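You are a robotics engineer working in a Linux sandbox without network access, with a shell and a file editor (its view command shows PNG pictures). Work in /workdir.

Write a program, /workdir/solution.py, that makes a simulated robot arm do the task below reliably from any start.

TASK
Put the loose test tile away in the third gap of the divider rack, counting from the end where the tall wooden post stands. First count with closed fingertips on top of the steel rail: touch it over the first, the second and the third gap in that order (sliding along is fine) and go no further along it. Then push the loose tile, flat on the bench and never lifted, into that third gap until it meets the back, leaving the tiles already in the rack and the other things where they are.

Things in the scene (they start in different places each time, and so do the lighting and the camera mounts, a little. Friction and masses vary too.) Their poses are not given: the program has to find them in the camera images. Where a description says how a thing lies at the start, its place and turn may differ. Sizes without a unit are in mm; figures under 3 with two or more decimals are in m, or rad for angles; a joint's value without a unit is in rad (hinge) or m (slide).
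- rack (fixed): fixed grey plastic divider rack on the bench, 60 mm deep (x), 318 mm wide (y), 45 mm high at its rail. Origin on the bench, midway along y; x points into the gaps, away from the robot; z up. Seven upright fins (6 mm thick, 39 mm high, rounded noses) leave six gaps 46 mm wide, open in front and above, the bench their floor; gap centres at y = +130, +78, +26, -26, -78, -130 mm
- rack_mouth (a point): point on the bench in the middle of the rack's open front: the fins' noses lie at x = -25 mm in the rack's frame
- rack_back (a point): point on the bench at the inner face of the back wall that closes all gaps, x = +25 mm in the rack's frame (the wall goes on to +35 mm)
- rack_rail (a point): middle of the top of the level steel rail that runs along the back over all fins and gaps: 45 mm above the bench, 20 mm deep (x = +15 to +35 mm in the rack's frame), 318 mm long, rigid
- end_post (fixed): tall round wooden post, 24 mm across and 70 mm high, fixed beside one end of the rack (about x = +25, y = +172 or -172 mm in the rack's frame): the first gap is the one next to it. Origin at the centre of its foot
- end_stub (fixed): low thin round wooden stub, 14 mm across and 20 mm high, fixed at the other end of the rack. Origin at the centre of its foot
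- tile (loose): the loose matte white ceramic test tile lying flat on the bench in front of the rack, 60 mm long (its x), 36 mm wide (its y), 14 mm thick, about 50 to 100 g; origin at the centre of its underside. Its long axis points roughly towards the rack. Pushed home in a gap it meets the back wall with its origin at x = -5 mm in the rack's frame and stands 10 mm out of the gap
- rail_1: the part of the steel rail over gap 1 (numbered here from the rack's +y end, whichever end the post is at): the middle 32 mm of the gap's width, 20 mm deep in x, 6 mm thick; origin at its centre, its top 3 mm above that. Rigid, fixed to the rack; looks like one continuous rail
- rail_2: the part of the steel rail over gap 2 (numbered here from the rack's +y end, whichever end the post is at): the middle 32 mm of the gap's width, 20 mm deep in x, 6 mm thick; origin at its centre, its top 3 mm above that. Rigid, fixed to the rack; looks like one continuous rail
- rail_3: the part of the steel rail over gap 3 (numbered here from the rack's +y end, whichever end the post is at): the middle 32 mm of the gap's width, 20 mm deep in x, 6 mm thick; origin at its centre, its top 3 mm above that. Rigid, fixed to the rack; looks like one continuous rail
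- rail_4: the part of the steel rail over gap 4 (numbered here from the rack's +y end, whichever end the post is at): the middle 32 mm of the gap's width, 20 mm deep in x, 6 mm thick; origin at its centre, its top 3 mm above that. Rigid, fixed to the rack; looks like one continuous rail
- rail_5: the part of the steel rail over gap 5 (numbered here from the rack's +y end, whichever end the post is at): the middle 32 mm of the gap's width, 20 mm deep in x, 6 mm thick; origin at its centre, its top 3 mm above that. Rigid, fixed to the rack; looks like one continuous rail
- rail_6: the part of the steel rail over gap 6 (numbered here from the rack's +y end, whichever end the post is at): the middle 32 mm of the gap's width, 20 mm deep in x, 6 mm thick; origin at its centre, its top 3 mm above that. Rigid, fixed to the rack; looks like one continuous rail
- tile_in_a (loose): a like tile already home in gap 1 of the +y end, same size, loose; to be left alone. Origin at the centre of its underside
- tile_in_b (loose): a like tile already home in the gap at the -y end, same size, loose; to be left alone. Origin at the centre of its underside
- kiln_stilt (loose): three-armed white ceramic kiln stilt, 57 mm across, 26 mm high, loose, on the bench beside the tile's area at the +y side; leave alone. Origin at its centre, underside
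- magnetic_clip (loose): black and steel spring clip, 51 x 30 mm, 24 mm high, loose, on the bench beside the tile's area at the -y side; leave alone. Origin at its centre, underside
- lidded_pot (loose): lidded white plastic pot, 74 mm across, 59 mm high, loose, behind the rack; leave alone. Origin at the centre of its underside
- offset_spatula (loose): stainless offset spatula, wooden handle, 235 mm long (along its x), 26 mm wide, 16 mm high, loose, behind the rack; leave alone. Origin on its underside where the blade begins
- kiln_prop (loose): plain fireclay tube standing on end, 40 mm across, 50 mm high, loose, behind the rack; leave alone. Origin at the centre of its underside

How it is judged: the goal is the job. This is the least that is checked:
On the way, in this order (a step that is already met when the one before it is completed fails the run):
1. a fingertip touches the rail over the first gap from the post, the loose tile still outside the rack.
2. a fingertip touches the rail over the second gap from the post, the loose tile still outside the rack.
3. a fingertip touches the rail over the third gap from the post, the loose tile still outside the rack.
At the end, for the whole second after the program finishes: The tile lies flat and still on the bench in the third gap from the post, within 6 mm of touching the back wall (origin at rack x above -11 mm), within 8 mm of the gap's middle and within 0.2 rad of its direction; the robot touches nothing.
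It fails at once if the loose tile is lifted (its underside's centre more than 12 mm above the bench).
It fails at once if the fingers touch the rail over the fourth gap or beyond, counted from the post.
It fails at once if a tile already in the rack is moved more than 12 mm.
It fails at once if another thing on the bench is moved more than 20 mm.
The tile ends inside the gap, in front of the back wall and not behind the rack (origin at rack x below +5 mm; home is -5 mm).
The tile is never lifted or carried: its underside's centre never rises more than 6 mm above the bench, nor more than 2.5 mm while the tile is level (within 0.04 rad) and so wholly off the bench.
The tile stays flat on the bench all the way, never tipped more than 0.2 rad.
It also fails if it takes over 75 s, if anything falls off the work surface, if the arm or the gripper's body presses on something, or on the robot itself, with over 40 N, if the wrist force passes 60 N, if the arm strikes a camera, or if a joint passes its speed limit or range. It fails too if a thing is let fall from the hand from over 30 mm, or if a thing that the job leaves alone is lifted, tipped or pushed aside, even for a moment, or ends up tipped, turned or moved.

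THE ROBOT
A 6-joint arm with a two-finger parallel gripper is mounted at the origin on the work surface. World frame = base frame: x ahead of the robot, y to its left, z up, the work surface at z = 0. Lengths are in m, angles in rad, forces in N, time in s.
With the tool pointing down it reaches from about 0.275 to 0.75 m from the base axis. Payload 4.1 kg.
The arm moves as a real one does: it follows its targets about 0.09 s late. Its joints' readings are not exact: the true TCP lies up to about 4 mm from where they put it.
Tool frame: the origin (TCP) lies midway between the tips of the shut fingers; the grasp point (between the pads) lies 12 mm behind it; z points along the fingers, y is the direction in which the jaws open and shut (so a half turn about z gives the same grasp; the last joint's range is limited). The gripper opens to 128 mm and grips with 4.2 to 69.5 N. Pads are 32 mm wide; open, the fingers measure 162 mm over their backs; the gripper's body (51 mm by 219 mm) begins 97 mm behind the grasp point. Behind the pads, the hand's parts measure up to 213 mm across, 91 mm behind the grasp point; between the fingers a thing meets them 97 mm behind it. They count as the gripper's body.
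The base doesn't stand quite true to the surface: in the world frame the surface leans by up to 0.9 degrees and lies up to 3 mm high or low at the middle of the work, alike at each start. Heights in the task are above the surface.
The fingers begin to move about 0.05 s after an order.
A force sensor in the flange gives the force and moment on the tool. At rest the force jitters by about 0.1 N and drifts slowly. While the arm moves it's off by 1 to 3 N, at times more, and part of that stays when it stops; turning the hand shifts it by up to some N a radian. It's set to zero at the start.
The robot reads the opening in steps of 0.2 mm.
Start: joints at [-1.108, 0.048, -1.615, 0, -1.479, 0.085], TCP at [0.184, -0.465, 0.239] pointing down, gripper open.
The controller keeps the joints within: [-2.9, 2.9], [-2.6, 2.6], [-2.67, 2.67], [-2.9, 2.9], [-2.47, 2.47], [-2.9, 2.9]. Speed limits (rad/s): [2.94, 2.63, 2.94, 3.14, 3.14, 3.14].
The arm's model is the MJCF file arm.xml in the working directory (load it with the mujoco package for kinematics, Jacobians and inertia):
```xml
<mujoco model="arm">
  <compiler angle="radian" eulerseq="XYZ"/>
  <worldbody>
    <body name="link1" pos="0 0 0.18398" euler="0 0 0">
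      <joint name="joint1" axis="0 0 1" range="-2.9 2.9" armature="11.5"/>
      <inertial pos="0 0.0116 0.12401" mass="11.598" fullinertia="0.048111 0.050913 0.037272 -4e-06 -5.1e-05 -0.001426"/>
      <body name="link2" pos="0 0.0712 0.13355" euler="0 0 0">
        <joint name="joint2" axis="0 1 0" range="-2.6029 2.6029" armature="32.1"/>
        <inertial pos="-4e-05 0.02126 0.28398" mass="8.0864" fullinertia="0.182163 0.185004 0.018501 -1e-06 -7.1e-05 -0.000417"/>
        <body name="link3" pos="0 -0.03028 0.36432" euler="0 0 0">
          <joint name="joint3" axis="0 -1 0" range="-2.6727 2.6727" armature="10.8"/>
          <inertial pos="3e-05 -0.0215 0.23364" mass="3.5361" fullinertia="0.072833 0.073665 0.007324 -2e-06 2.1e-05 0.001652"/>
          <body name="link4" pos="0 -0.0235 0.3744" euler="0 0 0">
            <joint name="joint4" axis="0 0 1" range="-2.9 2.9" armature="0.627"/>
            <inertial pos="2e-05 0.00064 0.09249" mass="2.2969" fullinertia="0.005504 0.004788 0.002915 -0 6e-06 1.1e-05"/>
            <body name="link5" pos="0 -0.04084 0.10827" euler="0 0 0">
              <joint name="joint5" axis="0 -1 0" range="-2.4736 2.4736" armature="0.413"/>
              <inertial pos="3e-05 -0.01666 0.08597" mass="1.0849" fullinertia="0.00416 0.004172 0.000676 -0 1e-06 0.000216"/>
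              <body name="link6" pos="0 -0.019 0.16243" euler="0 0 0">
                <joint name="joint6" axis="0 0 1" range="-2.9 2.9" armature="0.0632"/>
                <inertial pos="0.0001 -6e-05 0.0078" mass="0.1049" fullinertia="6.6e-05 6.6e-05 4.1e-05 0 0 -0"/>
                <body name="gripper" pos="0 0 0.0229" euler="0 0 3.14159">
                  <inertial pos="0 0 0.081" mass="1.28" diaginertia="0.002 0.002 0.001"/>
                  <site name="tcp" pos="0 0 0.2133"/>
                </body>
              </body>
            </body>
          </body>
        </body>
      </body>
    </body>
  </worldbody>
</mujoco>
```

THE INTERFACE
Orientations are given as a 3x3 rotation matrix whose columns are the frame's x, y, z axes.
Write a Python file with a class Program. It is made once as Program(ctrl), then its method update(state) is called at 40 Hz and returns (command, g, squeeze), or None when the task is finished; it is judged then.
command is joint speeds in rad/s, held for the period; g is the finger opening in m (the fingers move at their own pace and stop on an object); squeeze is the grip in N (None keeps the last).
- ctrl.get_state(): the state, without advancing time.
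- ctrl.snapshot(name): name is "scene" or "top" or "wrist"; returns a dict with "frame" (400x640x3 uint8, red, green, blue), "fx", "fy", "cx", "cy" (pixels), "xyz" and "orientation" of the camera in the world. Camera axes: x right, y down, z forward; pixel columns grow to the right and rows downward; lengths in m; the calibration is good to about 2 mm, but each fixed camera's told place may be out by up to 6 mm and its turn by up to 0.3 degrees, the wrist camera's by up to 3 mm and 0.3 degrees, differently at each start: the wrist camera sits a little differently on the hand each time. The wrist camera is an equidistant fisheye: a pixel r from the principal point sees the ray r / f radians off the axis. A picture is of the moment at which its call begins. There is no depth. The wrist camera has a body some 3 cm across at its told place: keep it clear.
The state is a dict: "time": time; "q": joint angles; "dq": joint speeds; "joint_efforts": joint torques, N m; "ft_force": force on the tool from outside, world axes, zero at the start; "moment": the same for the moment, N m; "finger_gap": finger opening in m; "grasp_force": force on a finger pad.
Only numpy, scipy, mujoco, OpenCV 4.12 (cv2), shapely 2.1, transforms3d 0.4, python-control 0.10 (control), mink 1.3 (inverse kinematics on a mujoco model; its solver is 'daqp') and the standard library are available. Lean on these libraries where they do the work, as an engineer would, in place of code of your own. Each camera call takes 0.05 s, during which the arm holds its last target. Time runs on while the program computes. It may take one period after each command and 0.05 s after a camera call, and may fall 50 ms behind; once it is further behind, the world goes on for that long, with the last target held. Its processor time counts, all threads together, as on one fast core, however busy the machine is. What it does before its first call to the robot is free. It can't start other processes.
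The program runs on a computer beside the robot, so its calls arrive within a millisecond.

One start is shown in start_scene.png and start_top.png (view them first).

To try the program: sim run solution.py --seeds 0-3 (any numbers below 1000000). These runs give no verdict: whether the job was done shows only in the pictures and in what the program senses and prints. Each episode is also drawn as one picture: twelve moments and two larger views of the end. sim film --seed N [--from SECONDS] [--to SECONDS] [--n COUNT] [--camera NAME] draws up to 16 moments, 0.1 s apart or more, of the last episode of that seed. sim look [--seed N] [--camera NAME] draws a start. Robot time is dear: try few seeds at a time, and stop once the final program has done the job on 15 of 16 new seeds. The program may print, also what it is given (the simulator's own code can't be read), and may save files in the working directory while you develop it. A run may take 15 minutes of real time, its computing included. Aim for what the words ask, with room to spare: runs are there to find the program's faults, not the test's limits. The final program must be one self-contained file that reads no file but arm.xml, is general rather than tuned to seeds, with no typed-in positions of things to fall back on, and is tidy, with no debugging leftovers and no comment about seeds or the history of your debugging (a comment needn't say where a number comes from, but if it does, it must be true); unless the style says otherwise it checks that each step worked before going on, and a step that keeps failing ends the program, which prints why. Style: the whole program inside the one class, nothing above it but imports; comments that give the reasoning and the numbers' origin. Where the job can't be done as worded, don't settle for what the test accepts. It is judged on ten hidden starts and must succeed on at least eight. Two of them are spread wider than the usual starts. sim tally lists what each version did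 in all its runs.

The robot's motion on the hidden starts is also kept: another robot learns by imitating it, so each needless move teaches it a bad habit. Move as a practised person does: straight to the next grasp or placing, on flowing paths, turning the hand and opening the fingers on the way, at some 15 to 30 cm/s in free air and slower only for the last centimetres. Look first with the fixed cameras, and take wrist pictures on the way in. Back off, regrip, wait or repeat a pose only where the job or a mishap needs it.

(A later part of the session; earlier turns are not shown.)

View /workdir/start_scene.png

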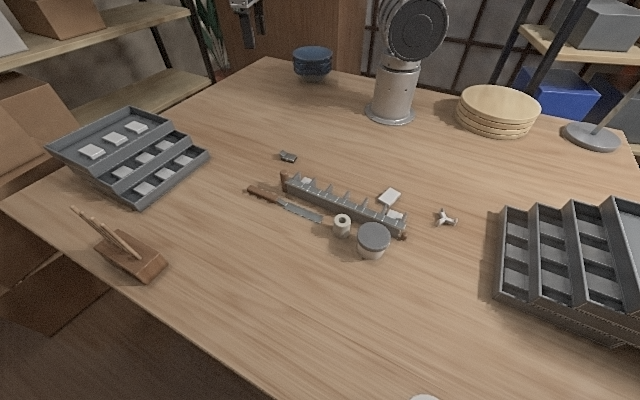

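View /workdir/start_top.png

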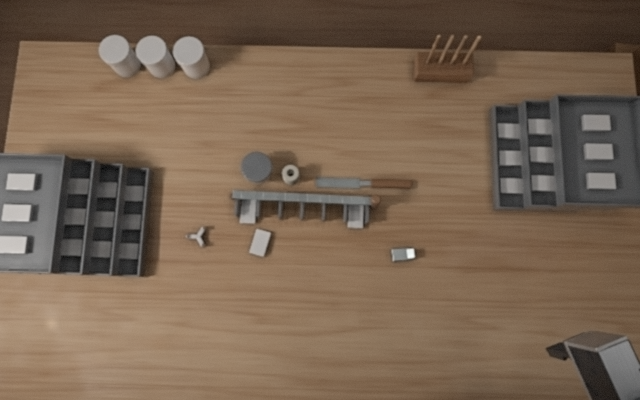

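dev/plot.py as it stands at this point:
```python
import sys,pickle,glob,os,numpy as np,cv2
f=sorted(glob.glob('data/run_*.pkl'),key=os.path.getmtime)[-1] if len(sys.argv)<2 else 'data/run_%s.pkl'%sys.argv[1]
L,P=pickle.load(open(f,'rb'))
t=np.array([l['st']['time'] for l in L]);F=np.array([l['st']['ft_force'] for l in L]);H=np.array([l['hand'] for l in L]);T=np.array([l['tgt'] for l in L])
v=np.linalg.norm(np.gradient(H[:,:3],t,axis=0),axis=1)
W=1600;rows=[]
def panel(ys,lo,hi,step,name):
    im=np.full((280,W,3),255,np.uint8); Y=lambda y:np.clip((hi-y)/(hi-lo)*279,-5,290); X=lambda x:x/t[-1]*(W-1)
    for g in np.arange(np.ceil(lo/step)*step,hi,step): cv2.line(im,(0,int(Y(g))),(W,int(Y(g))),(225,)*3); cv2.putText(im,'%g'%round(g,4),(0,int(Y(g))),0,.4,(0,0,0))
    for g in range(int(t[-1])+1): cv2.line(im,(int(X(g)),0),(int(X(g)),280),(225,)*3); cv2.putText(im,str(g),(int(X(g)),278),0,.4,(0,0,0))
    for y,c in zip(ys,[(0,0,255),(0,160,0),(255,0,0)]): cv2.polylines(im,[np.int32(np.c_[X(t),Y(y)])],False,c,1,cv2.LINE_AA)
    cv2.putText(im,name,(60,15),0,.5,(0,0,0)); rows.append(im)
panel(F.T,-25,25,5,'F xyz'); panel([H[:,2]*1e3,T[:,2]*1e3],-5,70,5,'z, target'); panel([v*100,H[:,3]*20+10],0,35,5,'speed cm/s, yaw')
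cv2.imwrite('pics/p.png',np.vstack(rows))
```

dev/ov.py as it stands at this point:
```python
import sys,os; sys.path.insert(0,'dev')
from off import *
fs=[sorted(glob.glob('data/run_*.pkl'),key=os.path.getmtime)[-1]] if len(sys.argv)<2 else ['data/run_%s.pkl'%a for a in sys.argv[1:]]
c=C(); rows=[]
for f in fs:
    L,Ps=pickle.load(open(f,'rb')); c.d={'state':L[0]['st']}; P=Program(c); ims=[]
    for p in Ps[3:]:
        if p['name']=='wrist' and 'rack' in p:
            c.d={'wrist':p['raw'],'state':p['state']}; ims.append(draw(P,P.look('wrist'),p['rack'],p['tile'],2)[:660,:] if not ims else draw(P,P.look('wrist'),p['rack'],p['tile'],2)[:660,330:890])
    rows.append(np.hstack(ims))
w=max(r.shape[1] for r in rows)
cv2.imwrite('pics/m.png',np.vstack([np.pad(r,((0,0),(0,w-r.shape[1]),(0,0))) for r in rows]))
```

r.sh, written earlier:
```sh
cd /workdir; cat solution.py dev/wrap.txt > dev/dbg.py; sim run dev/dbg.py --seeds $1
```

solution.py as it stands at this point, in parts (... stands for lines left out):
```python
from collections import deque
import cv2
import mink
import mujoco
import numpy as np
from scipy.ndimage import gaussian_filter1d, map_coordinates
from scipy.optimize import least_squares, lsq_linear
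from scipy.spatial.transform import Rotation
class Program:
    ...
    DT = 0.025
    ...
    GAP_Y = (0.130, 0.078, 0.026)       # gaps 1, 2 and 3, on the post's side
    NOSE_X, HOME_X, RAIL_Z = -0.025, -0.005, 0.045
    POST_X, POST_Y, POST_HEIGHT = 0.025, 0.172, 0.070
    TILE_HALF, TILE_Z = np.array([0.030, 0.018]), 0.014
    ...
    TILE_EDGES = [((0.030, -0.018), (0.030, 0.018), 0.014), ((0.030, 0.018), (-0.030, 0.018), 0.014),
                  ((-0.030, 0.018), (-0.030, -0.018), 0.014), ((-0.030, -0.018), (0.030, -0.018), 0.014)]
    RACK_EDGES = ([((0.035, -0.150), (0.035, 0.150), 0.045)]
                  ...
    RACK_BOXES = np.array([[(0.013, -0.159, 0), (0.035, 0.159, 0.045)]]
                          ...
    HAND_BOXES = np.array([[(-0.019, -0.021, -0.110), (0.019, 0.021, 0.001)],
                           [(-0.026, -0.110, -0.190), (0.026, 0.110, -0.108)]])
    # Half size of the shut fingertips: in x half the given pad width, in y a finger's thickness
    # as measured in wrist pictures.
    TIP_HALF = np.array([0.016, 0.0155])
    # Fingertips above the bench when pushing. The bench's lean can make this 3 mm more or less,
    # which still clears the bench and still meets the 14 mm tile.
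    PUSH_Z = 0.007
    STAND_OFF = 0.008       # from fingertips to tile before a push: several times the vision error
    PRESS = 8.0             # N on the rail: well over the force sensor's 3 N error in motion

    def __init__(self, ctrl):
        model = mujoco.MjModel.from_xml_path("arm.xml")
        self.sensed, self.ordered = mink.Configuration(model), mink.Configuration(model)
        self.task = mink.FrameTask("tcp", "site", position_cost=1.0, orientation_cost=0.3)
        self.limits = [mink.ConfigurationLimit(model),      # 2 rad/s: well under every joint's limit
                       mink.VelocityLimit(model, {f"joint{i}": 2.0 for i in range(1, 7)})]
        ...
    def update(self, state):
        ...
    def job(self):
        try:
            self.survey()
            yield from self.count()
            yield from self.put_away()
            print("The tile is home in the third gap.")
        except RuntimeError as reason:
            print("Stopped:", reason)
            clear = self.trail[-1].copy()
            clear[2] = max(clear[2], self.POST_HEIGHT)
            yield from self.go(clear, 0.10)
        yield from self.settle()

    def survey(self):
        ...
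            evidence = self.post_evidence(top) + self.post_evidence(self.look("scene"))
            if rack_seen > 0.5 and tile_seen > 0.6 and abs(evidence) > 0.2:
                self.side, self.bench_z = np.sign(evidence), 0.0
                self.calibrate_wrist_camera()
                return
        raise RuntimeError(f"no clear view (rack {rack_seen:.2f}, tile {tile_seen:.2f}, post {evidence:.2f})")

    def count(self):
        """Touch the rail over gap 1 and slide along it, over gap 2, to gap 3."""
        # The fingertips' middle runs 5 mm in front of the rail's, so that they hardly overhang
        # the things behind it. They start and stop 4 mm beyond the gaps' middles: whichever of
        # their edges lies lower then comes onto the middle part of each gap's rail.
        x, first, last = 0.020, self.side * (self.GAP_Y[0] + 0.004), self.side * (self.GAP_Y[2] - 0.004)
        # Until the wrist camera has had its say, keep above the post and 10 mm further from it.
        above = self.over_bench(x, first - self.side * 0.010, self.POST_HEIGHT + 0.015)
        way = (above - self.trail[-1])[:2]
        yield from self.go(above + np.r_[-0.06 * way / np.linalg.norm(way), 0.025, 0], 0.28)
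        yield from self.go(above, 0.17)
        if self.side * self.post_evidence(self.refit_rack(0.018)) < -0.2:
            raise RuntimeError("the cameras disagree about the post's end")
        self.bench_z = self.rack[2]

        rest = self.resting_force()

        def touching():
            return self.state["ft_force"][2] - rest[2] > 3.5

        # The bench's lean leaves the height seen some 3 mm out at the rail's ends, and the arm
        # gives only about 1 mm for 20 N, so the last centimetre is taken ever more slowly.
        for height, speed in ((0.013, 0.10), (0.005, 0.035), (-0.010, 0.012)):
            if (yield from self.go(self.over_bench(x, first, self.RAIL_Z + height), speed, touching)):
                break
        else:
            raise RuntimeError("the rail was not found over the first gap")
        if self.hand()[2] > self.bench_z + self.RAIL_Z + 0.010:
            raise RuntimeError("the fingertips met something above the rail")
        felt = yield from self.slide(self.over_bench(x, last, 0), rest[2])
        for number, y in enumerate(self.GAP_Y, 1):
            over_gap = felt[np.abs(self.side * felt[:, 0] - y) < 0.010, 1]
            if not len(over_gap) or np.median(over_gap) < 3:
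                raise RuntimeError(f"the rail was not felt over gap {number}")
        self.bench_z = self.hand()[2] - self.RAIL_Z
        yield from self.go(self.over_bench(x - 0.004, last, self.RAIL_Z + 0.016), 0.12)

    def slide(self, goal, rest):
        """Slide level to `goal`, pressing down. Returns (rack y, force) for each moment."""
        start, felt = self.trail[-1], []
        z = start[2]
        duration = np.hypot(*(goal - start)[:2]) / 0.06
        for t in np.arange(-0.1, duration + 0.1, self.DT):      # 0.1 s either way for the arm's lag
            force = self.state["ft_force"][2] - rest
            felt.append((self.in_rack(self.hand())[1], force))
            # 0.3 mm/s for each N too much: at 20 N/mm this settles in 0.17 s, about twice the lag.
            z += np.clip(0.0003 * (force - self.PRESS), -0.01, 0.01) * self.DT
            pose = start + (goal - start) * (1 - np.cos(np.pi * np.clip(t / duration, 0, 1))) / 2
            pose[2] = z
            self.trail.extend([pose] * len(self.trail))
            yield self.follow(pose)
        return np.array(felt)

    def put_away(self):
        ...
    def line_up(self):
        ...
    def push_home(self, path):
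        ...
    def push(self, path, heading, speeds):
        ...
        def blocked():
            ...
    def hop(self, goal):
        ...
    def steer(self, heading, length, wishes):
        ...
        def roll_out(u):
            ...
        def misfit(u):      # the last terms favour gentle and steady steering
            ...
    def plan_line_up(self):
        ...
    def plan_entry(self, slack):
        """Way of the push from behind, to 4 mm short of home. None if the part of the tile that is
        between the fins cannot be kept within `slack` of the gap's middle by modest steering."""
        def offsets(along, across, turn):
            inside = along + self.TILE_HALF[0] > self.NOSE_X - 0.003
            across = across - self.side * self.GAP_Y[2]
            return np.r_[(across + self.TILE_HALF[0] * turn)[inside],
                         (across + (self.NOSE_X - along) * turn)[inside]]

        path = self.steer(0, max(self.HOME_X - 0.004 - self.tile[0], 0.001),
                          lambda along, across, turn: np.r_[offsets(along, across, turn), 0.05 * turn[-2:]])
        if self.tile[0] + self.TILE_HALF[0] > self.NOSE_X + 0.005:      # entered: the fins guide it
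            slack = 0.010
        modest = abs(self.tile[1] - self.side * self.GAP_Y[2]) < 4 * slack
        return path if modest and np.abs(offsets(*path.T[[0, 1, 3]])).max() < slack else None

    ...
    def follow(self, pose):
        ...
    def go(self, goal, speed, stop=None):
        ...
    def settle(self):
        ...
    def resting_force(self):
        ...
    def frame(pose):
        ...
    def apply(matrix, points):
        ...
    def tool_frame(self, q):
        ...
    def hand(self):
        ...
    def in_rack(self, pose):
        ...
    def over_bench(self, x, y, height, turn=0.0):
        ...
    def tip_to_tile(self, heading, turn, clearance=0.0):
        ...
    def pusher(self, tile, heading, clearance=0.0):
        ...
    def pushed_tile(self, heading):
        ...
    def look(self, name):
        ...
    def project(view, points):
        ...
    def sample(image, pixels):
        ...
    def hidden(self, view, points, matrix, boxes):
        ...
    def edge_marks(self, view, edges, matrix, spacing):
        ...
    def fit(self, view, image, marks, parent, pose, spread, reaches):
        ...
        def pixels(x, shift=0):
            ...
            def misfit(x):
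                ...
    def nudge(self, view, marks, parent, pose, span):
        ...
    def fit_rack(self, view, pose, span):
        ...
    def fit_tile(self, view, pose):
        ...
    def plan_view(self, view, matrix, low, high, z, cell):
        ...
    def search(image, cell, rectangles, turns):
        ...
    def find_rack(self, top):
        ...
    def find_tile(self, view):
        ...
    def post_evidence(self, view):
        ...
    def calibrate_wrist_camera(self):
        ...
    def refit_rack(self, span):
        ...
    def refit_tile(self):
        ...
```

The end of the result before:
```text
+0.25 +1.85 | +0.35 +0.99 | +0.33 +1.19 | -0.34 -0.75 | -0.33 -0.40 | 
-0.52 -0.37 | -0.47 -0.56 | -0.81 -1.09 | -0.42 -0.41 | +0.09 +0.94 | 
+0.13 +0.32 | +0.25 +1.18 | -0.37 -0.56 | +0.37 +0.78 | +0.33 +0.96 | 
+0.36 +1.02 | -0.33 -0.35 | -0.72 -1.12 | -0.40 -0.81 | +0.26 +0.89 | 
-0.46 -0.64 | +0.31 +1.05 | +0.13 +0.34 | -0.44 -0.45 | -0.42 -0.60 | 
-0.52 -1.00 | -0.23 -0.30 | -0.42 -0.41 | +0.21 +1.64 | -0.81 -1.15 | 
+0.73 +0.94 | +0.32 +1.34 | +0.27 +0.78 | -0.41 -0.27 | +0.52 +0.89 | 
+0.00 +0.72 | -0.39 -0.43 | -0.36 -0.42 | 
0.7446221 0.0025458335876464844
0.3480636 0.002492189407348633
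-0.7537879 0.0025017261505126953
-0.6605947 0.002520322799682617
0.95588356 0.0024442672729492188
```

```bash
cd /workdir; cat > dev/scr.txt <<'E'

_B2=Program
class Program(_B2):
    def put_away(s):
        mode,turn,off=MODE
        if mode=='scramble':
            o=s.tile[1]-s.side*.026-off; h=-np.sign(o)*np.pi/2
            path=s.steer(h,abs(o),lambda al,ac,t:np.r_[.1*(t[-2:]-turn),.1*(ac[-1:]+np.sign(h)*-.085)])
            yield from s.hop(s.pusher(path[0],h,.008)); yield from s.push(path,h,np.full(17,.06)); yield from s.settle()
            s.tile=s.pushed_tile(h); yield from s.go(s.pusher(s.tile,h,.008),.05); yield from s.go(s.trail[-1]+(0,0,.05,0),.1)
            yield from s.go(s.over_bench(-.13,s.tile[1],.06),.2); yield from s.settle(); s.refit_tile(); print('scrambled')
            yield from s.go(s.over_bench(.016,s.side*.022,.061),.25); yield from s.settle()
        else: s.GAP_Y=(.13,.078,.026+off)
        yield from super().put_away()
    def push_home(s,p):
        r=yield from super().push_home(p); print('wall',r); s.GAP_Y=(.13,.078,.026); return r
    def line_up(s):
        print('line_up'); yield from super().line_up()
E
t(){ (cat solution.py dev/wrap.txt; echo "MODE=$2"; cat dev/scr.txt) > dev/dbg2.py; sim run dev/dbg2.py --seeds $1 | grep -v -e "rack \[" -e drawn; }
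t 0 "('scramble',0.5,0.003)"; t 1 "('scramble',-0.25,0.004)"; t 2 "('jam',0,0.012)"; python dev/plot.py;  python dev/ov.py 0.651_-0.061 0.637_-0.004 0.574_-0.013
```

View /workdir/pics/m.png

View /workdir/pics/p.png

```text
seed 0: ran (22.28 s, 0.08 s of it while the program computed)
  peaks (forces smoothed over 0.04 s; joint_speed as a share of its limit): {'wrist_N': 14.98, 'joint_speed': 0.3}
  printed:
    survey [ 0.6505 -0.0609 -0.1503] [-0.0925  0.0778  0.1123] side -1.0 shift [ 2.8 -1.6  0.8] post [-0.41, -0.24]
    slide z0 -0.0078 z1 -0.0067 vision -0.0045 F min/med/max 4.3 8.4 19.7 post -0.66
        tile [-82.04   2.78   0.5 ] -> [-79.6    2.54   0.51] [1.0] cpu 13
    scrambled
    line_up
        tile [-75.43 -14.68   0.24] -> [-74.07 -14.79   0.25] [1.0] cpu 16
    line_up
        tile [-79.18   0.68   0.  ] -> [-79.53   1.53   0.01] [1.0] cpu 12
    wall True
        tile [-3.95 -0.05  0.  ] -> [-4.49 -0.83 -0.  ] [0.98] cpu 16
    The tile is home in the third gap.
    file 0.651_-0.061
1 run
seed 1: ran (8.26 s, 0.08 s of it while the program computed)
  peaks (forces smoothed over 0.04 s; joint_speed as a share of its limit): {'wrist_N': 14.75, 'joint_speed': 0.22}
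  printed:
    survey [ 0.6366 -0.0038  0.1237] [-0.0856 -0.0372 -0.0874] side 1.0 shift [ 2.5  1.4 -0.1] post [0.73, 0.95]
    slide z0 -0.0045 z1 -0.0057 vision -0.0073 F min/med/max -0.6 5.9 17.9 post 0.96
    Stopped: the rail was not felt over gap 2
    file 0.637_-0.004
1 run
seed 2: ran (17.26 s, 0.08 s of it while the program computed)
  peaks (forces smoothed over 0.04 s; joint_speed as a share of its limit): {'wrist_N': 15.14, 'joint_speed': 0.24}
  printed:
    survey [ 0.5742 -0.0131 -0.1261] [-0.0894 -0.016  -0.0543] side 1.0 shift [ 3.4 -0.7 -1.1] post [0.32, 1.32]
    slide z0 -0.0042 z1 -0.0051 vision -0.0068 F min/med/max 4.4 5.9 20.1 post 0.74
    line_up
        tile [-88.57  13.44   0.  ] -> [-87.95  14.01   0.  ] [1.0] cpu 13
    wall False
        tile [-54.73  12.81  -0.02] -> [-54.79  11.24  -0.02] [1.0] cpu 15
    line_up
        tile [-58.04  -0.12   0.  ] -> [-57.81  -1.66  -0.01] [1.0] cpu 15
    wall True
        tile [-4.4   0.14  0.  ] -> [-5.14  0.28 -0.  ] [1.0] cpu 13
    The tile is home in the third gap.
    file 0.574_-0.013
1 run
```

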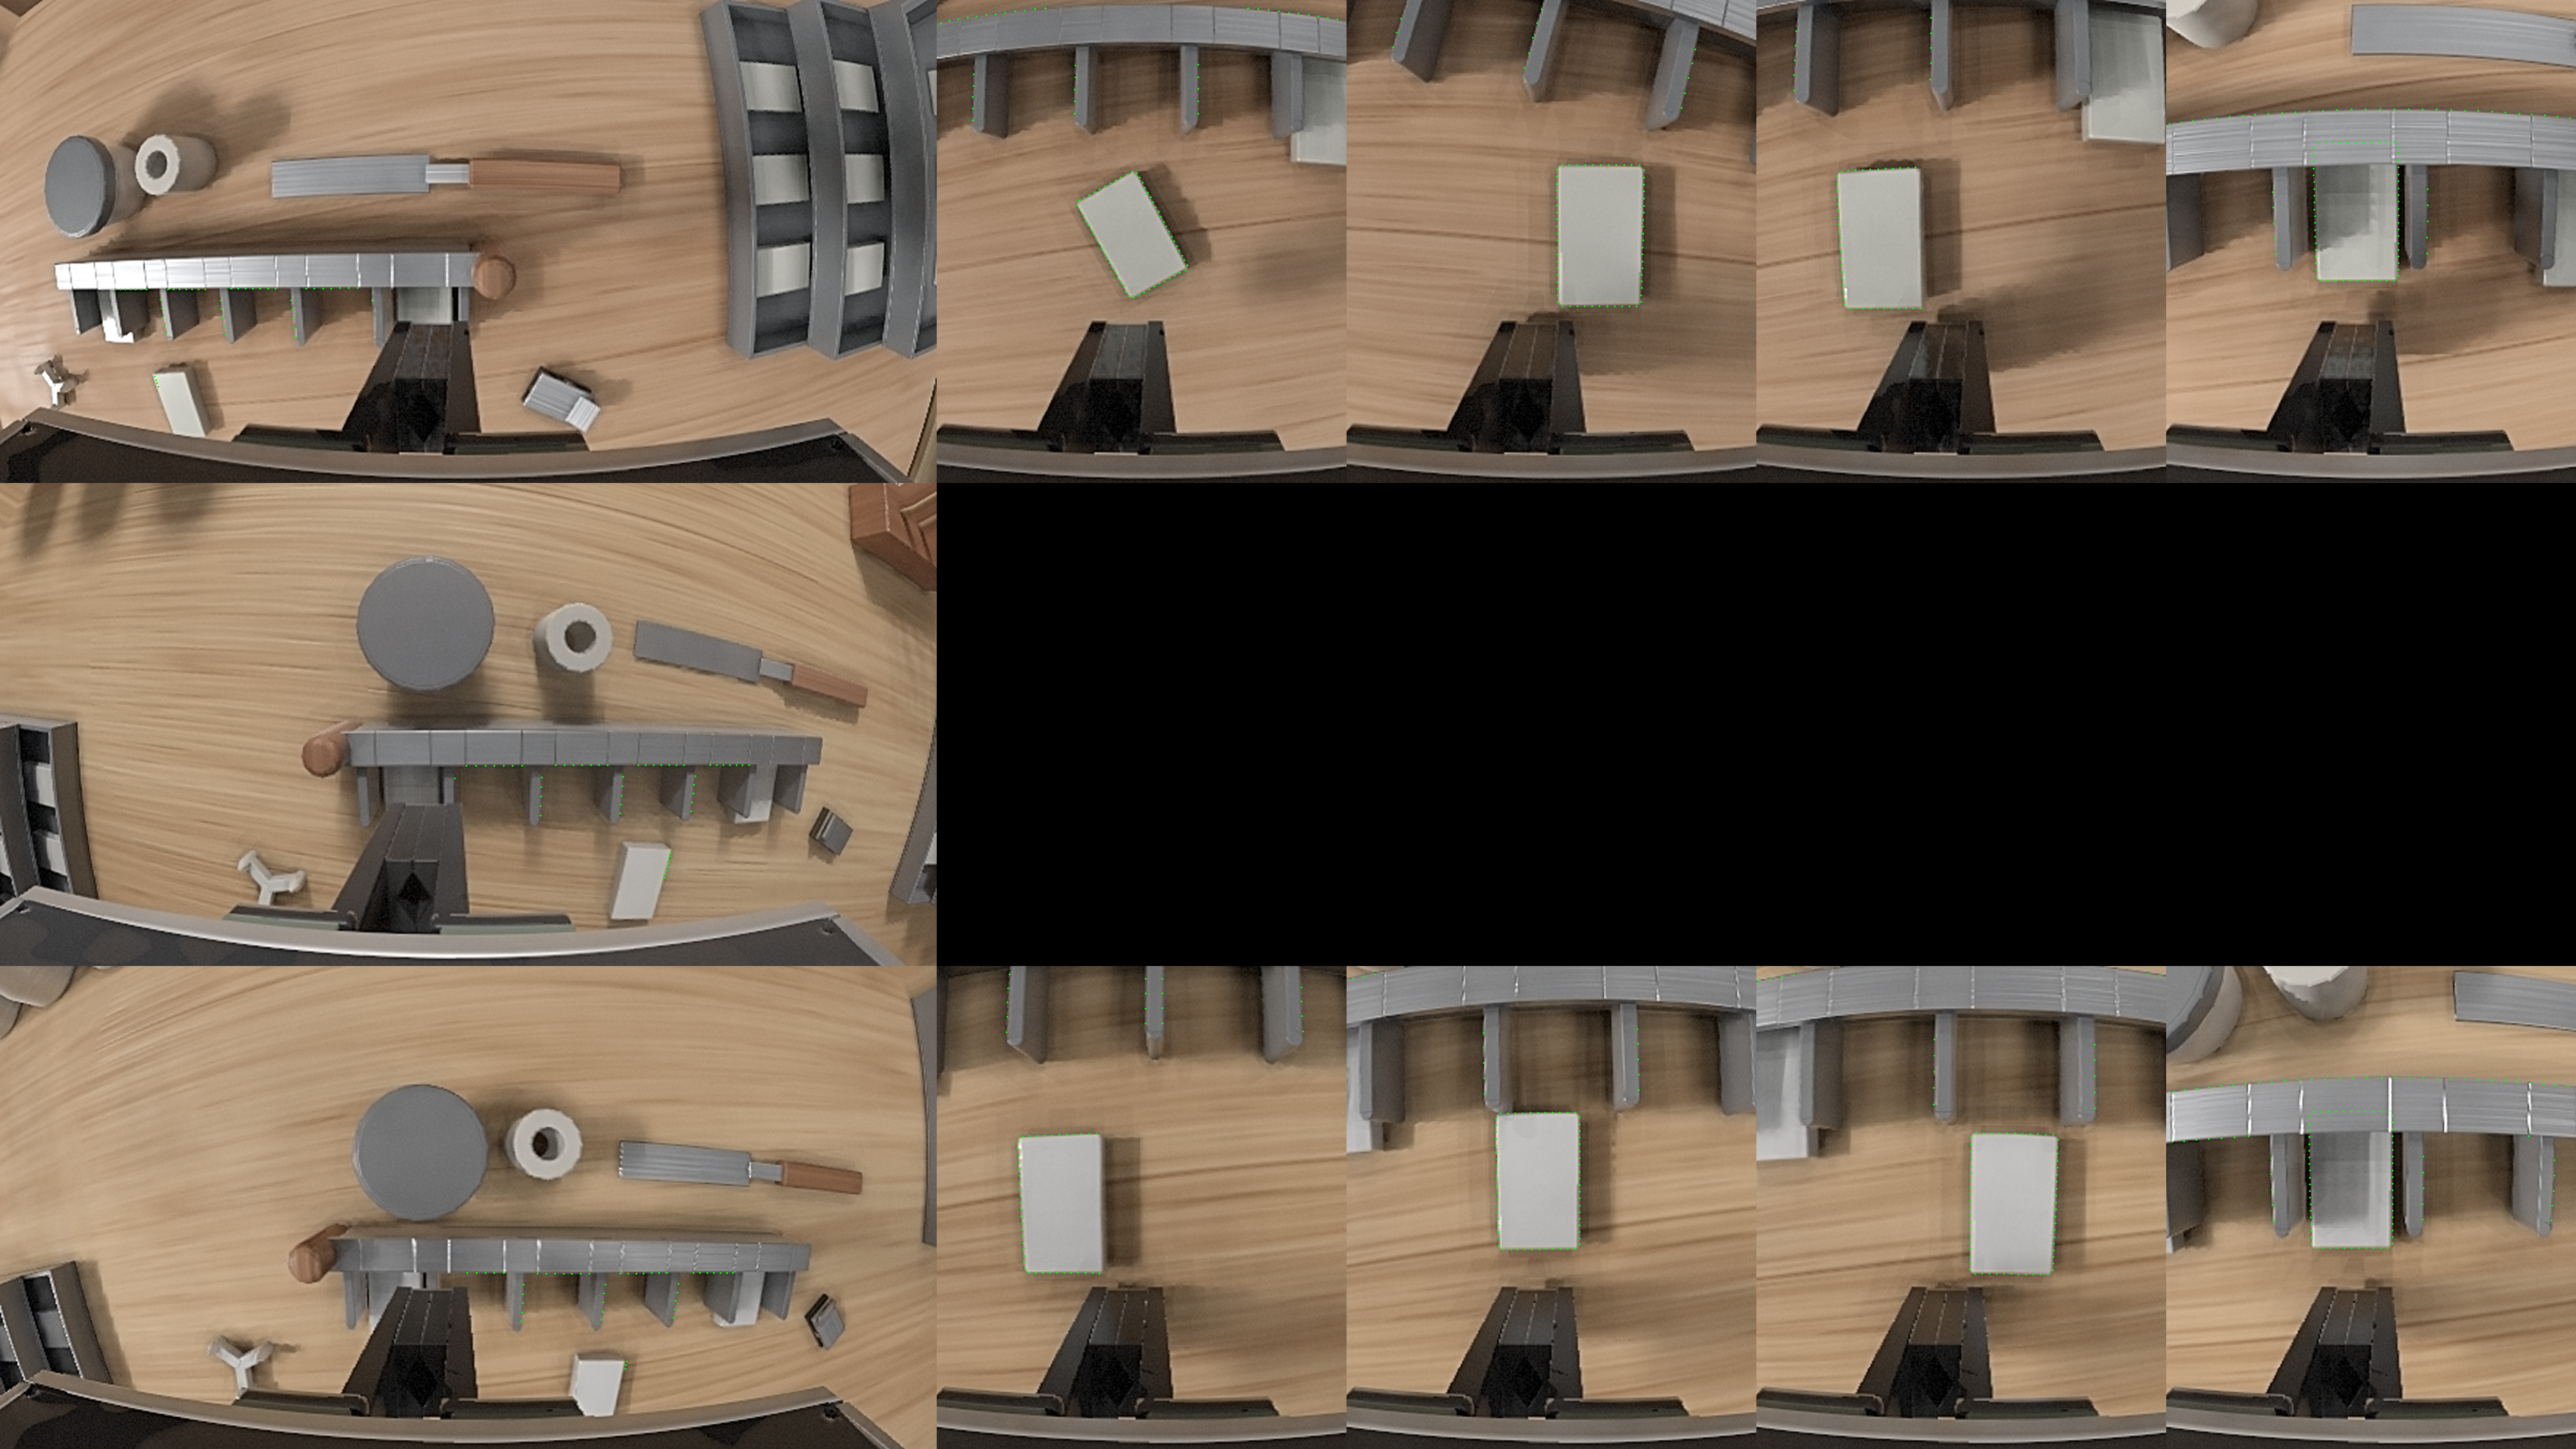

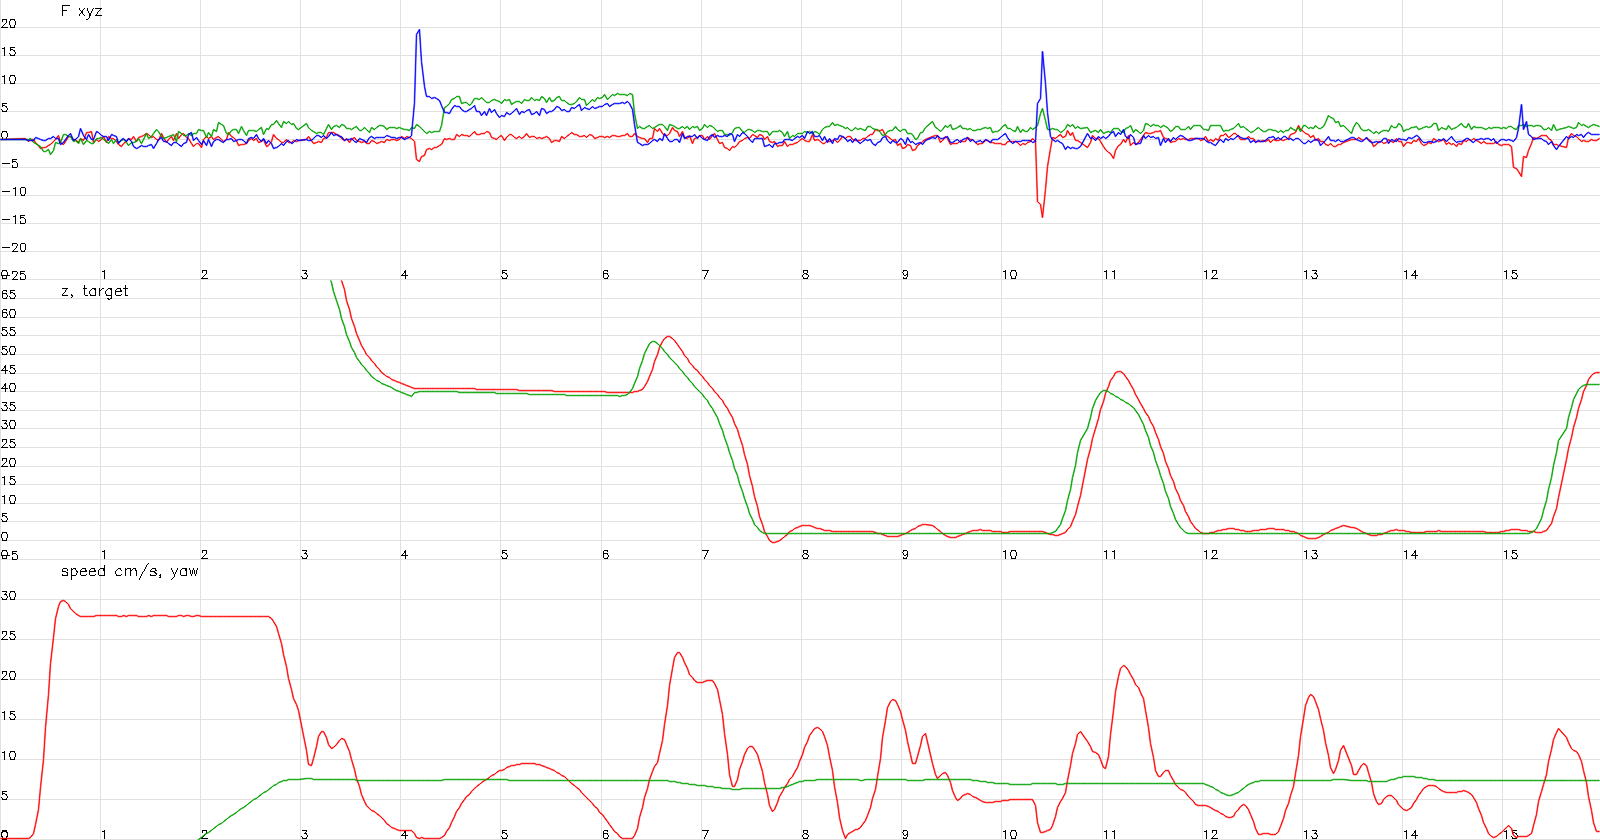

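```bash
cd /workdir; python - <<'E'
import pickle,numpy as np
np.set_printoptions(suppress=True,precision=2,linewidth=150)
L,P=pickle.load(open('data/run_0.637_-0.004.pkl','rb'))
r=P[3]['rack']
for l in L:
    if 4.2<l['st']['time']<6.7: print(round(l['st']['time'],3),'y %.1f'%(1e3*((l['hand'][:2]-r[:2])@[-np.sin(r[3]),np.cos(r[3])])),(l['hand'][[0,2]]*1e3),l['tgt'][[0,2]]*1e3,l['st']['ft_force'],l['st']['dq'][1:3]*100)
E
```

```text
4.208 y 134.1 [641.37  40.52] [640.33  39.5 ] [1.34 7.28 6.7 ] [ 0.91 -0.21]
4.233 y 134.0 [641.36  40.43] [640.33  39.57] [-1.29  7.4  17.08] [0.67 0.26]
4.258 y 134.0 [641.39  40.45] [640.33  39.65] [-2.26  8.1  17.88] [0.03 0.25]
4.283 y 134.1 [641.37  40.48] [640.33  39.68] [-1.54  8.44 12.64] [-0.03  0.41]
4.308 y 134.0 [641.37  40.5 ] [640.33  39.69] [-0.89  7.98  8.62] [-0.06  0.01]
4.333 y 134.0 [641.36  40.52] [640.33  39.68] [-0.47  8.36  7.26] [0.03 0.04]
4.358 y 134.0 [641.37  40.51] [640.35  39.67] [-0.58  8.49  7.17] [ 0.08 -0.06]
4.383 y 134.1 [641.38  40.52] [640.39  39.67] [-0.35  8.3   7.3 ] [0.12 0.01]
4.408 y 134.0 [641.37  40.51] [640.43  39.67] [-0.54  8.15  7.59] [0.13 0.11]
4.433 y 134.0 [641.37  40.51] [640.49  39.66] [-0.25  8.42  7.27] [-0.01  0.02]
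4.458 y 134.0 [641.37  40.51] [640.56  39.66] [-0.73  9.75  7.43] [-0.02 -0.15]
4.483 y 134.0 [641.39  40.51] [640.65  39.65] [-1.21 13.14  7.34] [-0.    0.04]
4.508 y 134.0 [641.39  40.5 ] [640.75  39.65] [-1.16 14.47  7.66] [-0.02  0.14]
4.533 y 133.9 [641.38  40.49] [640.85  39.65] [-1.23 16.34  8.36] [-0.03  0.  ]
4.558 y 133.8 [641.45  40.5 ] [640.98  39.65] [ 0.23 15.28  7.83] [-0.01 -0.02]
4.583 y 133.3 [641.53  40.51] [641.11  39.64] [ 0.98 13.76  6.8 ] [-0.29 -0.17]
4.608 y 132.7 [641.62  40.51] [641.26  39.62] [ 1.13 12.24  5.09] [-0.13 -0.33]
4.633 y 131.9 [641.76  40.51] [641.41  39.59] [ 1.97 11.51  3.94] [-0.06 -0.21]
4.658 y 130.9 [641.89  40.5 ] [641.58  39.56] [ 1.6  11.33  3.91] [-0.18 -0.35]
4.683 y 129.9 [642.06  40.49] [641.76  39.54] [ 1.35 12.76  5.03] [-0.2  -0.57]
4.708 y 128.7 [642.24  40.46] [641.95  39.52] [ 1.53 12.93  5.77] [-0.45 -0.72]
4.733 y 127.5 [642.44  40.46] [642.15  39.51] [ 1.3  13.87  6.79] [-0.48 -0.7 ]
4.758 y 126.2 [642.61  40.42] [642.36  39.5 ] [ 1.56 13.13  6.43] [-0.6  -0.78]
4.783 y 124.8 [642.81  40.42] [642.58  39.48] [ 1.49 12.92  5.2 ] [-0.65 -0.99]
4.808 y 123.3 [643.02  40.42] [642.81  39.46] [ 1.53 12.82  5.58] [-0.34 -0.75]
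4.833 y 121.7 [643.2   40.39] [643.05  39.44] [ 1.42 12.79  5.8 ] [-0.48 -1.07]
4.858 y 120.1 [643.4   40.37] [643.29  39.43] [ 1.62 12.99  5.6 ] [-0.62 -1.01]
4.883 y 118.4 [643.6   40.36] [643.55  39.41] [ 1.34 12.65  5.62] [-0.54 -0.88]
4.908 y 116.7 [643.83  40.33] [643.81  39.39] [ 0.97 12.72  5.21] [-0.41 -0.88]
4.933 y 114.9 [644.06  40.32] [644.08  39.37] [ 0.99 12.71  5.32] [-0.44 -0.6 ]
4.958 y 113.0 [644.31  40.31] [644.35  39.34] [ 0.75 12.02  5.05] [-0.18 -0.46]
4.983 y 111.1 [644.56  40.3 ] [644.63  39.33] [ 0.63 11.63  5.98] [-0.15 -0.57]
5.008 y 109.1 [644.8   40.27] [644.92  39.31] [ 1.02 12.92  5.52] [-0.22 -0.55]
5.033 y 107.1 [645.07  40.25] [645.21  39.29] [ 1.17 12.64  5.83] [-0.18 -0.24]
5.058 y 105.0 [645.34  40.23] [645.51  39.28] [ 0.71 12.89  5.51] [-0.12 -0.4 ]
5.083 y 102.9 [645.62  40.21] [645.81  39.26] [ 0.89 13.26  5.35] [ 0.05 -0.11]
5.108 y 100.7 [645.9   40.18] [646.11  39.24] [ 1.61 12.43  5.5 ] [ 0.08 -0.1 ]
5.133 y 98.5 [646.17  40.15] [646.42  39.21] [ 2.25 11.99  4.65] [ 0.12 -0.03]
5.158 y 96.2 [646.46  40.15] [646.73  39.18] [ 1.41 10.61  3.73] [-0.02 -0.14]
5.183 y 93.8 [646.75  40.15] [647.04  39.14] [ 1.61 10.22  3.07] [ 0.03 -0.27]
5.208 y 91.3 [647.05  40.14] [647.35  39.09] [2.31 9.27 1.36] [ 0.02 -0.17]
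5.233 y 88.6 [647.35  40.14] [647.66  39.04] [2.09 9.53 0.5 ] [ 0.17 -0.23]
5.258 y 86.0 [647.63  40.13] [647.98  38.97] [ 1.83  8.4  -0.57] [ 0.05 -0.14]
5.283 y 83.4 [647.92  40.13] [648.29  38.91] [ 1.69  7.38 -0.46] [0.26 0.04]
5.308 y 80.9 [648.17  40.07] [648.6   38.85] [1.75 7.96 0.43] [0.48 0.1 ]
5.333 y 78.5 [648.4  40. ] [648.91  38.81] [1.22 9.33 1.73] [0.52 0.2 ]
5.358 y 76.1 [648.63  39.93] [649.22  38.78] [ 1.46 11.73  5.12] [0.62 0.38]
5.383 y 73.8 [648.89  39.88] [649.53  38.78] [ 0.85 13.92  7.1 ] [0.92 1.07]
5.408 y 71.7 [649.21  39.88] [649.83  38.77] [ 0.53 13.62  6.64] [1.   1.55]
5.433 y 69.5 [649.54  39.87] [650.13  38.74] [ 1.35 11.73  4.24] [1.16 1.71]
5.458 y 67.2 [649.9   39.85] [650.42  38.7 ] [ 1.64 10.65  3.13] [1.49 1.84]
5.483 y 64.9 [650.27  39.83] [650.71  38.67] [ 1.43 11.3   3.25] [1.46 1.84]
5.508 y 62.6 [650.62  39.8 ] [651.    38.64] [ 1.41 12.04  4.89] [1.74 2.08]
5.533 y 60.4 [651.    39.77] [651.28  38.63] [ 1.68 13.37  6.51] [1.73 2.45]
5.558 y 58.2 [651.37  39.73] [651.55  38.62] [ 1.74 13.51  6.89] [1.89 2.63]
5.583 y 56.0 [651.75  39.71] [651.82  38.61] [ 0.78 13.42  6.31] [1.98 2.77]
5.608 y 53.8 [652.13  39.69] [652.08  38.59] [ 0.87 13.31  5.54] [1.88 2.68]
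5.633 y 51.7 [652.47  39.66] [652.33  38.58] [ 1.72 13.    5.72] [1.83 2.54]
5.658 y 49.7 [652.8   39.66] [652.57  38.56] [ 1.24 13.27  5.72] [1.79 2.41]
5.683 y 47.6 [653.08  39.63] [652.81  38.54] [ 1.33 13.22  5.64] [1.86 2.53]
5.708 y 45.7 [653.33  39.59] [653.03  38.52] [ 1.1  12.88  5.25] [1.81 2.36]
5.733 y 43.8 [653.59  39.58] [653.25  38.51] [ 1.1  13.75  6.39] [1.73 2.45]
5.758 y 41.9 [653.84  39.57] [653.46  38.49] [ 1.2  13.24  5.79] [1.56 2.47]
5.783 y 40.1 [654.07  39.54] [653.66  38.47] [ 1.58 12.84  5.46] [1.73 2.36]
5.808 y 38.4 [654.3   39.53] [653.84  38.45] [ 0.9  12.66  5.49] [1.61 2.3 ]
5.833 y 36.7 [654.5  39.5] [654.02  38.44] [ 1.42 13.12  6.05] [1.65 2.3 ]
5.858 y 35.2 [654.71  39.48] [654.18  38.42] [ 1.34 12.79  5.91] [1.5  2.17]
5.883 y 33.7 [654.9   39.46] [654.34  38.41] [ 0.96 13.53  5.86] [1.48 2.39]
5.908 y 32.3 [655.1   39.46] [654.48  38.39] [ 0.93 13.93  5.87] [1.56 2.32]
5.933 y 30.9 [655.28  39.44] [654.61  38.38] [ 1.28 13.11  5.99] [1.68 1.93]
5.958 y 29.7 [655.46  39.44] [654.73  38.36] [ 0.75 13.28  6.03] [1.46 1.96]
5.983 y 28.5 [655.61  39.42] [654.83  38.35] [ 0.04 12.74  6.2 ] [1.26 1.82]
6.008 y 27.4 [655.75  39.4 ] [654.93  38.34] [ 0.97 13.51  6.41] [1.27 1.76]
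6.033 y 26.4 [655.88  39.39] [655.01  38.33] [ 1.2  12.82  7.05] [1.24 1.5 ]
6.058 y 25.5 [656.01  39.39] [655.07  38.32] [ 1.63 13.27  6.64] [1.04 1.42]
6.083 y 24.7 [656.13  39.37] [655.13  38.31] [ 1.77 13.36  7.1 ] [1.   1.33]
6.108 y 24.0 [656.22  39.35] [655.17  38.3 ] [ 0.96 14.07  6.53] [0.95 1.27]
6.133 y 23.4 [656.3   39.34] [655.2   38.29] [ 1.36 14.06  6.48] [0.77 1.05]
6.158 y 22.9 [656.38  39.36] [655.21  38.28] [ 1.31 13.79  6.42] [0.56 0.81]
6.183 y 22.5 [656.43  39.34] [655.22  38.27] [ 0.85 13.68  6.89] [0.44 0.54]
6.208 y 22.1 [656.48  39.33] [655.22  38.26] [ 0.72 14.04  7.21] [0.44 0.31]
6.233 y 21.9 [656.53  39.35] [655.22  38.26] [ 0.85 14.35  6.74] [0.25 0.41]
6.258 y 21.8 [656.53  39.33] [655.22  38.25] [ 0.47 14.48  6.95] [0.15 0.19]
6.283 y 21.7 [656.55  39.33] [655.22  38.27] [ 0.51 14.4   6.71] [0.19 0.1 ]
6.308 y 21.7 [656.54  39.32] [655.22  38.37] [ 0.76 14.09  7.35] [0.01 0.03]
6.333 y 21.7 [656.55  39.34] [655.22  38.64] [ 0.31 14.8   6.97] [0.07 0.05]
6.358 y 21.7 [656.55  39.35] [655.22  39.16] [ 0.85 14.4   6.86] [-0.06 -0.17]
6.383 y 21.7 [656.52  39.33] [655.22  40.01] [ 1.1  14.33  6.31] [-0.03  0.06]
6.408 y 21.7 [656.54  39.36] [655.22  41.23] [ 1.98 12.54  5.21] [0.14 0.21]
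6.433 y 21.7 [656.48  39.39] [655.21  42.83] [ 3.73 10.29  2.52] [-0.13  0.37]
6.458 y 21.6 [656.19  39.48] [655.21  44.75] [ 1.9   7.91 -0.59] [-0.43  0.59]
6.483 y 21.5 [655.6   39.76] [655.21  46.92] [ 2.61  7.47 -1.09] [-1.54  1.16]
6.508 y 21.5 [654.91  40.3 ] [655.21  49.26] [ 2.65  7.16 -0.8 ] [-2.88  2.16]
6.533 y 21.4 [654.32  41.21] [655.21  51.68] [ 1.98  7.77 -1.37] [-4.56  3.38]
6.558 y 21.4 [653.88  42.54] [655.21  54.12] [ 2.23  7.84 -1.28] [-6.36  4.57]
6.583 y 21.5 [653.66  44.34] [655.21  56.57] [ 1.49  7.31 -0.9 ] [-8.18  6.22]
6.608 y 21.4 [653.65  46.57] [655.21  58.99] [ 1.67  7.53 -1.6 ] [-9.82  7.65]
6.633 y 21.4 [653.86  49.19] [655.21  61.33] [ 2.28  7.44 -0.85] [-11.13   8.44]
6.658 y 21.4 [654.25  52.12] [655.21  63.5 ] [ 1.29  7.06 -0.89] [-12.11   9.57]
6.683 y 21.4 [654.75  55.24] [655.21  65.42] [ 1.08  6.69 -0.74] [-12.61  10.09]
```

```bash
cd /workdir; python - <<'E'
s=open('solution.py').read()
def rep(a,b):
    global s
    assert s.count(a)==1,a
    s=s.replace(a,b)
a=s.index("    def count(self):"); b=s.index("    def slide(")
s=s[:a]+'''    def approach(self):
        """Fly to above gap 1, shutting and turning the hand, and take a wrist picture on the way in."""
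        # Until that picture is in, keep above the post and 10 mm further from it.
        above = self.over_bench(self.COUNT_X, self.side * (self.COUNT_FROM - 0.010), self.POST_HEIGHT + 0.015)
        way = (above - self.trail[-1])[:2]
        yield from self.go(above + np.r_[-0.06 * way / np.linalg.norm(way), 0.025, 0], 0.28)
        yield from self.go(above, 0.17)
        view = self.refit_rack(0.018)       # the top camera, joints and bench together can be this far out
        if self.side * self.post_evidence(view) < -0.2:
            raise RuntimeError("the cameras disagree about the post's end")
        self.bench_z = self.rack[2]

    def count(self):
        """Touch the rail over gap 1, slide along it over gap 2 to gap 3, and lift off. Count again
        if it was not felt for 0.1 s over the middle 32 mm of each gap."""
        first, last = self.side * self.COUNT_FROM, self.side * self.COUNT_TO
        for again in (False, True):
            if again:
                yield from self.go(self.over_bench(self.COUNT_X, first, self.RAIL_Z + 0.016), 0.15)
            rest = self.resting_force()[2]
            yield from self.touch_rail(first, rest)
            felt = yield from self.slide(self.over_bench(self.COUNT_X, last, 0), rest)
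            self.bench_z = self.hand()[2] - self.RAIL_Z
            yield from self.go(self.over_bench(self.COUNT_X - 0.004, last, self.RAIL_Z + 0.016), 0.12)
            if all((np.abs(felt - self.side * y) < 0.016).sum() * self.DT >= 0.1 for y in self.GAP_Y):
                return
        raise RuntimeError("the rail was not felt over each of the three gaps")

    def touch_rail(self, y, rest):
        """Come down on the rail. The bench's lean leaves the height seen some 3 mm out at the
        rail's ends, and the arm gives only about 1 mm for 20 N, so the last centimetre is slow."""
        for height, speed in ((0.013, 0.10), (0.005, 0.035), (-0.010, 0.012)):
            if (yield from self.go(self.over_bench(self.COUNT_X, y, self.RAIL_Z + height), speed,
                                   lambda: self.state["ft_force"][2] - rest > self.TOUCH)):
                if self.hand()[2] > self.bench_z + self.RAIL_Z + 0.010:
                    raise RuntimeError("the fingertips met something above the rail")
                return
        raise RuntimeError("the rail was not found over the first gap")

'''+s[b:]
rep("Returns (rack y, force) for each moment.","Returns the rack's y at each moment of contact.")
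rep("""            felt.append((self.in_rack(self.hand())[1], force))
""","""            if force > self.TOUCH:
                felt.append(self.in_rack(self.hand())[1])
""")
rep("""    PRESS = 8.0             # N on the rail: well over the force sensor's 3 N error in motion
""","""    TOUCH = 3.5             # N: just over the force sensor's error in motion
    PRESS = 10.0            # N on the rail: outlasts the dip of some 6 N where a joint reverses
    # The count's way in the rack's frame. The fingertips' middle runs 5 mm in front of the rail's,
    # so that they hardly overhang the things behind it. It starts and stops 4 mm beyond the gaps'
    # middles: whichever edge of the fingertips lies lower then comes well over each gap.
    COUNT_X, COUNT_FROM, COUNT_TO = 0.020, 0.134, 0.022
""")
rep("""            yield from self.count()
""","""            yield from self.approach()
            yield from self.count()
""")
rep("modest = abs(self.tile[1] - self.side * self.GAP_Y[2]) < 4 * slack","front = self.tile[1] + self.TILE_HALF[0] * self.tile[3]\n        modest = abs(front - self.side * self.GAP_Y[2]) < 4 * slack")
open('solution.py','w').write(s)
s=open('dev/wrap.txt').read()
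s=s.replace("z0=s.hand()[2]; r=","z0=s.hand()[2]; n=len(s.L); r=").replace("'F min/med/max',r[10:,1].min().round(1),np.median(r[:,1]).round(1),r[:,1].max().round(1),","'F min/med/max',np.percentile([l['st']['ft_force'][2]-a[1] for l in s.L[n+1:]],[0,50,100]).round(1),'from/to',(r[[0,-1]]*1e3).round(1),")
open('dev/wrap.txt','w').write(s)
E
t(){ (cat solution.py dev/wrap.txt; echo "MODE=$2"; cat dev/scr.txt) > dev/dbg2.py; sim run dev/dbg2.py --seeds $1 | grep -v -e "rack \[" -e drawn; }
t 1 "('scramble',-0.25,0.006)"; t 3 "('scramble',0.45,-0.002)"; bash dev/r.sh 102
```

```text
seed 1: ran (17.16 s, 0.08 s of it while the program computed)
  peaks (forces smoothed over 0.04 s; joint_speed as a share of its limit): {'wrist_N': 15.95, 'joint_speed': 0.29}
  printed:
    survey [ 0.6366 -0.0038  0.1237] [-0.0856 -0.0372 -0.0874] side 1.0 shift [ 2.5  1.4 -0.1] post [0.73, 0.95]
    slide z0 -0.0045 z1 -0.0057 vision -0.0075 F min/med/max [ 0.1  7.9 21.3] from/to [134.1  22.6] post 0.96
        tile [-81.84   6.36  -0.25] -> [-81.09   5.43  -0.24] [1.0] cpu 12
    scrambled
        tile [-81.09   5.43  -0.24] -> [-81.08   5.43  -0.24] [1.0] cpu 13
    wall True
        tile [-5.21 -0.11  0.  ] -> [-5.4  -0.59  0.  ] [0.98] cpu 14
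    The tile is home in the third gap.
    file 0.637_-0.004
1 run
seed 3: ran (19.33 s, 0.08 s of it while the program computed)
  peaks (forces smoothed over 0.04 s; joint_speed as a share of its limit): {'wrist_N': 14.14, 'joint_speed': 0.38}
  printed:
    survey [0.6426 0.0478 0.0222] [-0.0836 -0.0165  0.1113] side 1.0 shift [ 1.1 -0.7  1. ] post [0.27, 0.76]
    slide z0 -0.0041 z1 -0.0052 vision -0.0070 F min/med/max [ 5.8  7.  17.5] from/to [134.3  23.8] post 0.35
        tile [-90.36  -1.43   0.45] -> [-91.65  -1.82   0.46] [1.0] cpu 13
    scrambled
    line_up
        tile [-96.17  14.02  -0.22] -> [-96.18  15.76  -0.18] [1.0] cpu 13
    wall True
        tile [-4.38 -0.05  0.  ] -> [-4.55 -1.85 -0.  ] [0.94] cpu 16
    The tile is home in the third gap.
    file 0.643_0.048
1 run
seed 102: ran (13.77 s, 0.09 s of it while the program computed)
  peaks (forces smoothed over 0.04 s; joint_speed as a share of its limit): {'wrist_N': 18.78, 'joint_speed': 0.23}
  printed:
    survey [ 0.5731  0.0283 -0.0684] [-0.0867  0.0599  0.214 ] side 1.0 shift [ 0.1 -0.3 -3.4] post [0.25, 1.76]
    t=3.09 rack [ 0.5673  0.0214 -0.0055 -0.0609] [0.93, 1.0, 1.0, 0.93]
    slide z0 -0.0038 z1 -0.0047 vision -0.0055 F min/med/max [ 5.7  7.3 26.3] from/to [134.4  24. ] post 1.25
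    t=9.47 rack [ 0.5686  0.0215 -0.0044 -0.0584] [0.9]
        tile [-86.06  -0.63  -0.  ] -> [-86.8   -1.39  -0.01] [1.0] cpu 12
    t=12.07 rack [ 0.5677  0.0219 -0.0046 -0.066 ] [0.99]
        tile [-6.43 -0.07  0.  ] -> [-5.29 -0.29  0.01] [0.96] cpu 15
    The tile is home in the third gap.
    file 0.573_0.028
seed 102 drawn, picture: /workdir/pics/film_53_102.png
1 run
```

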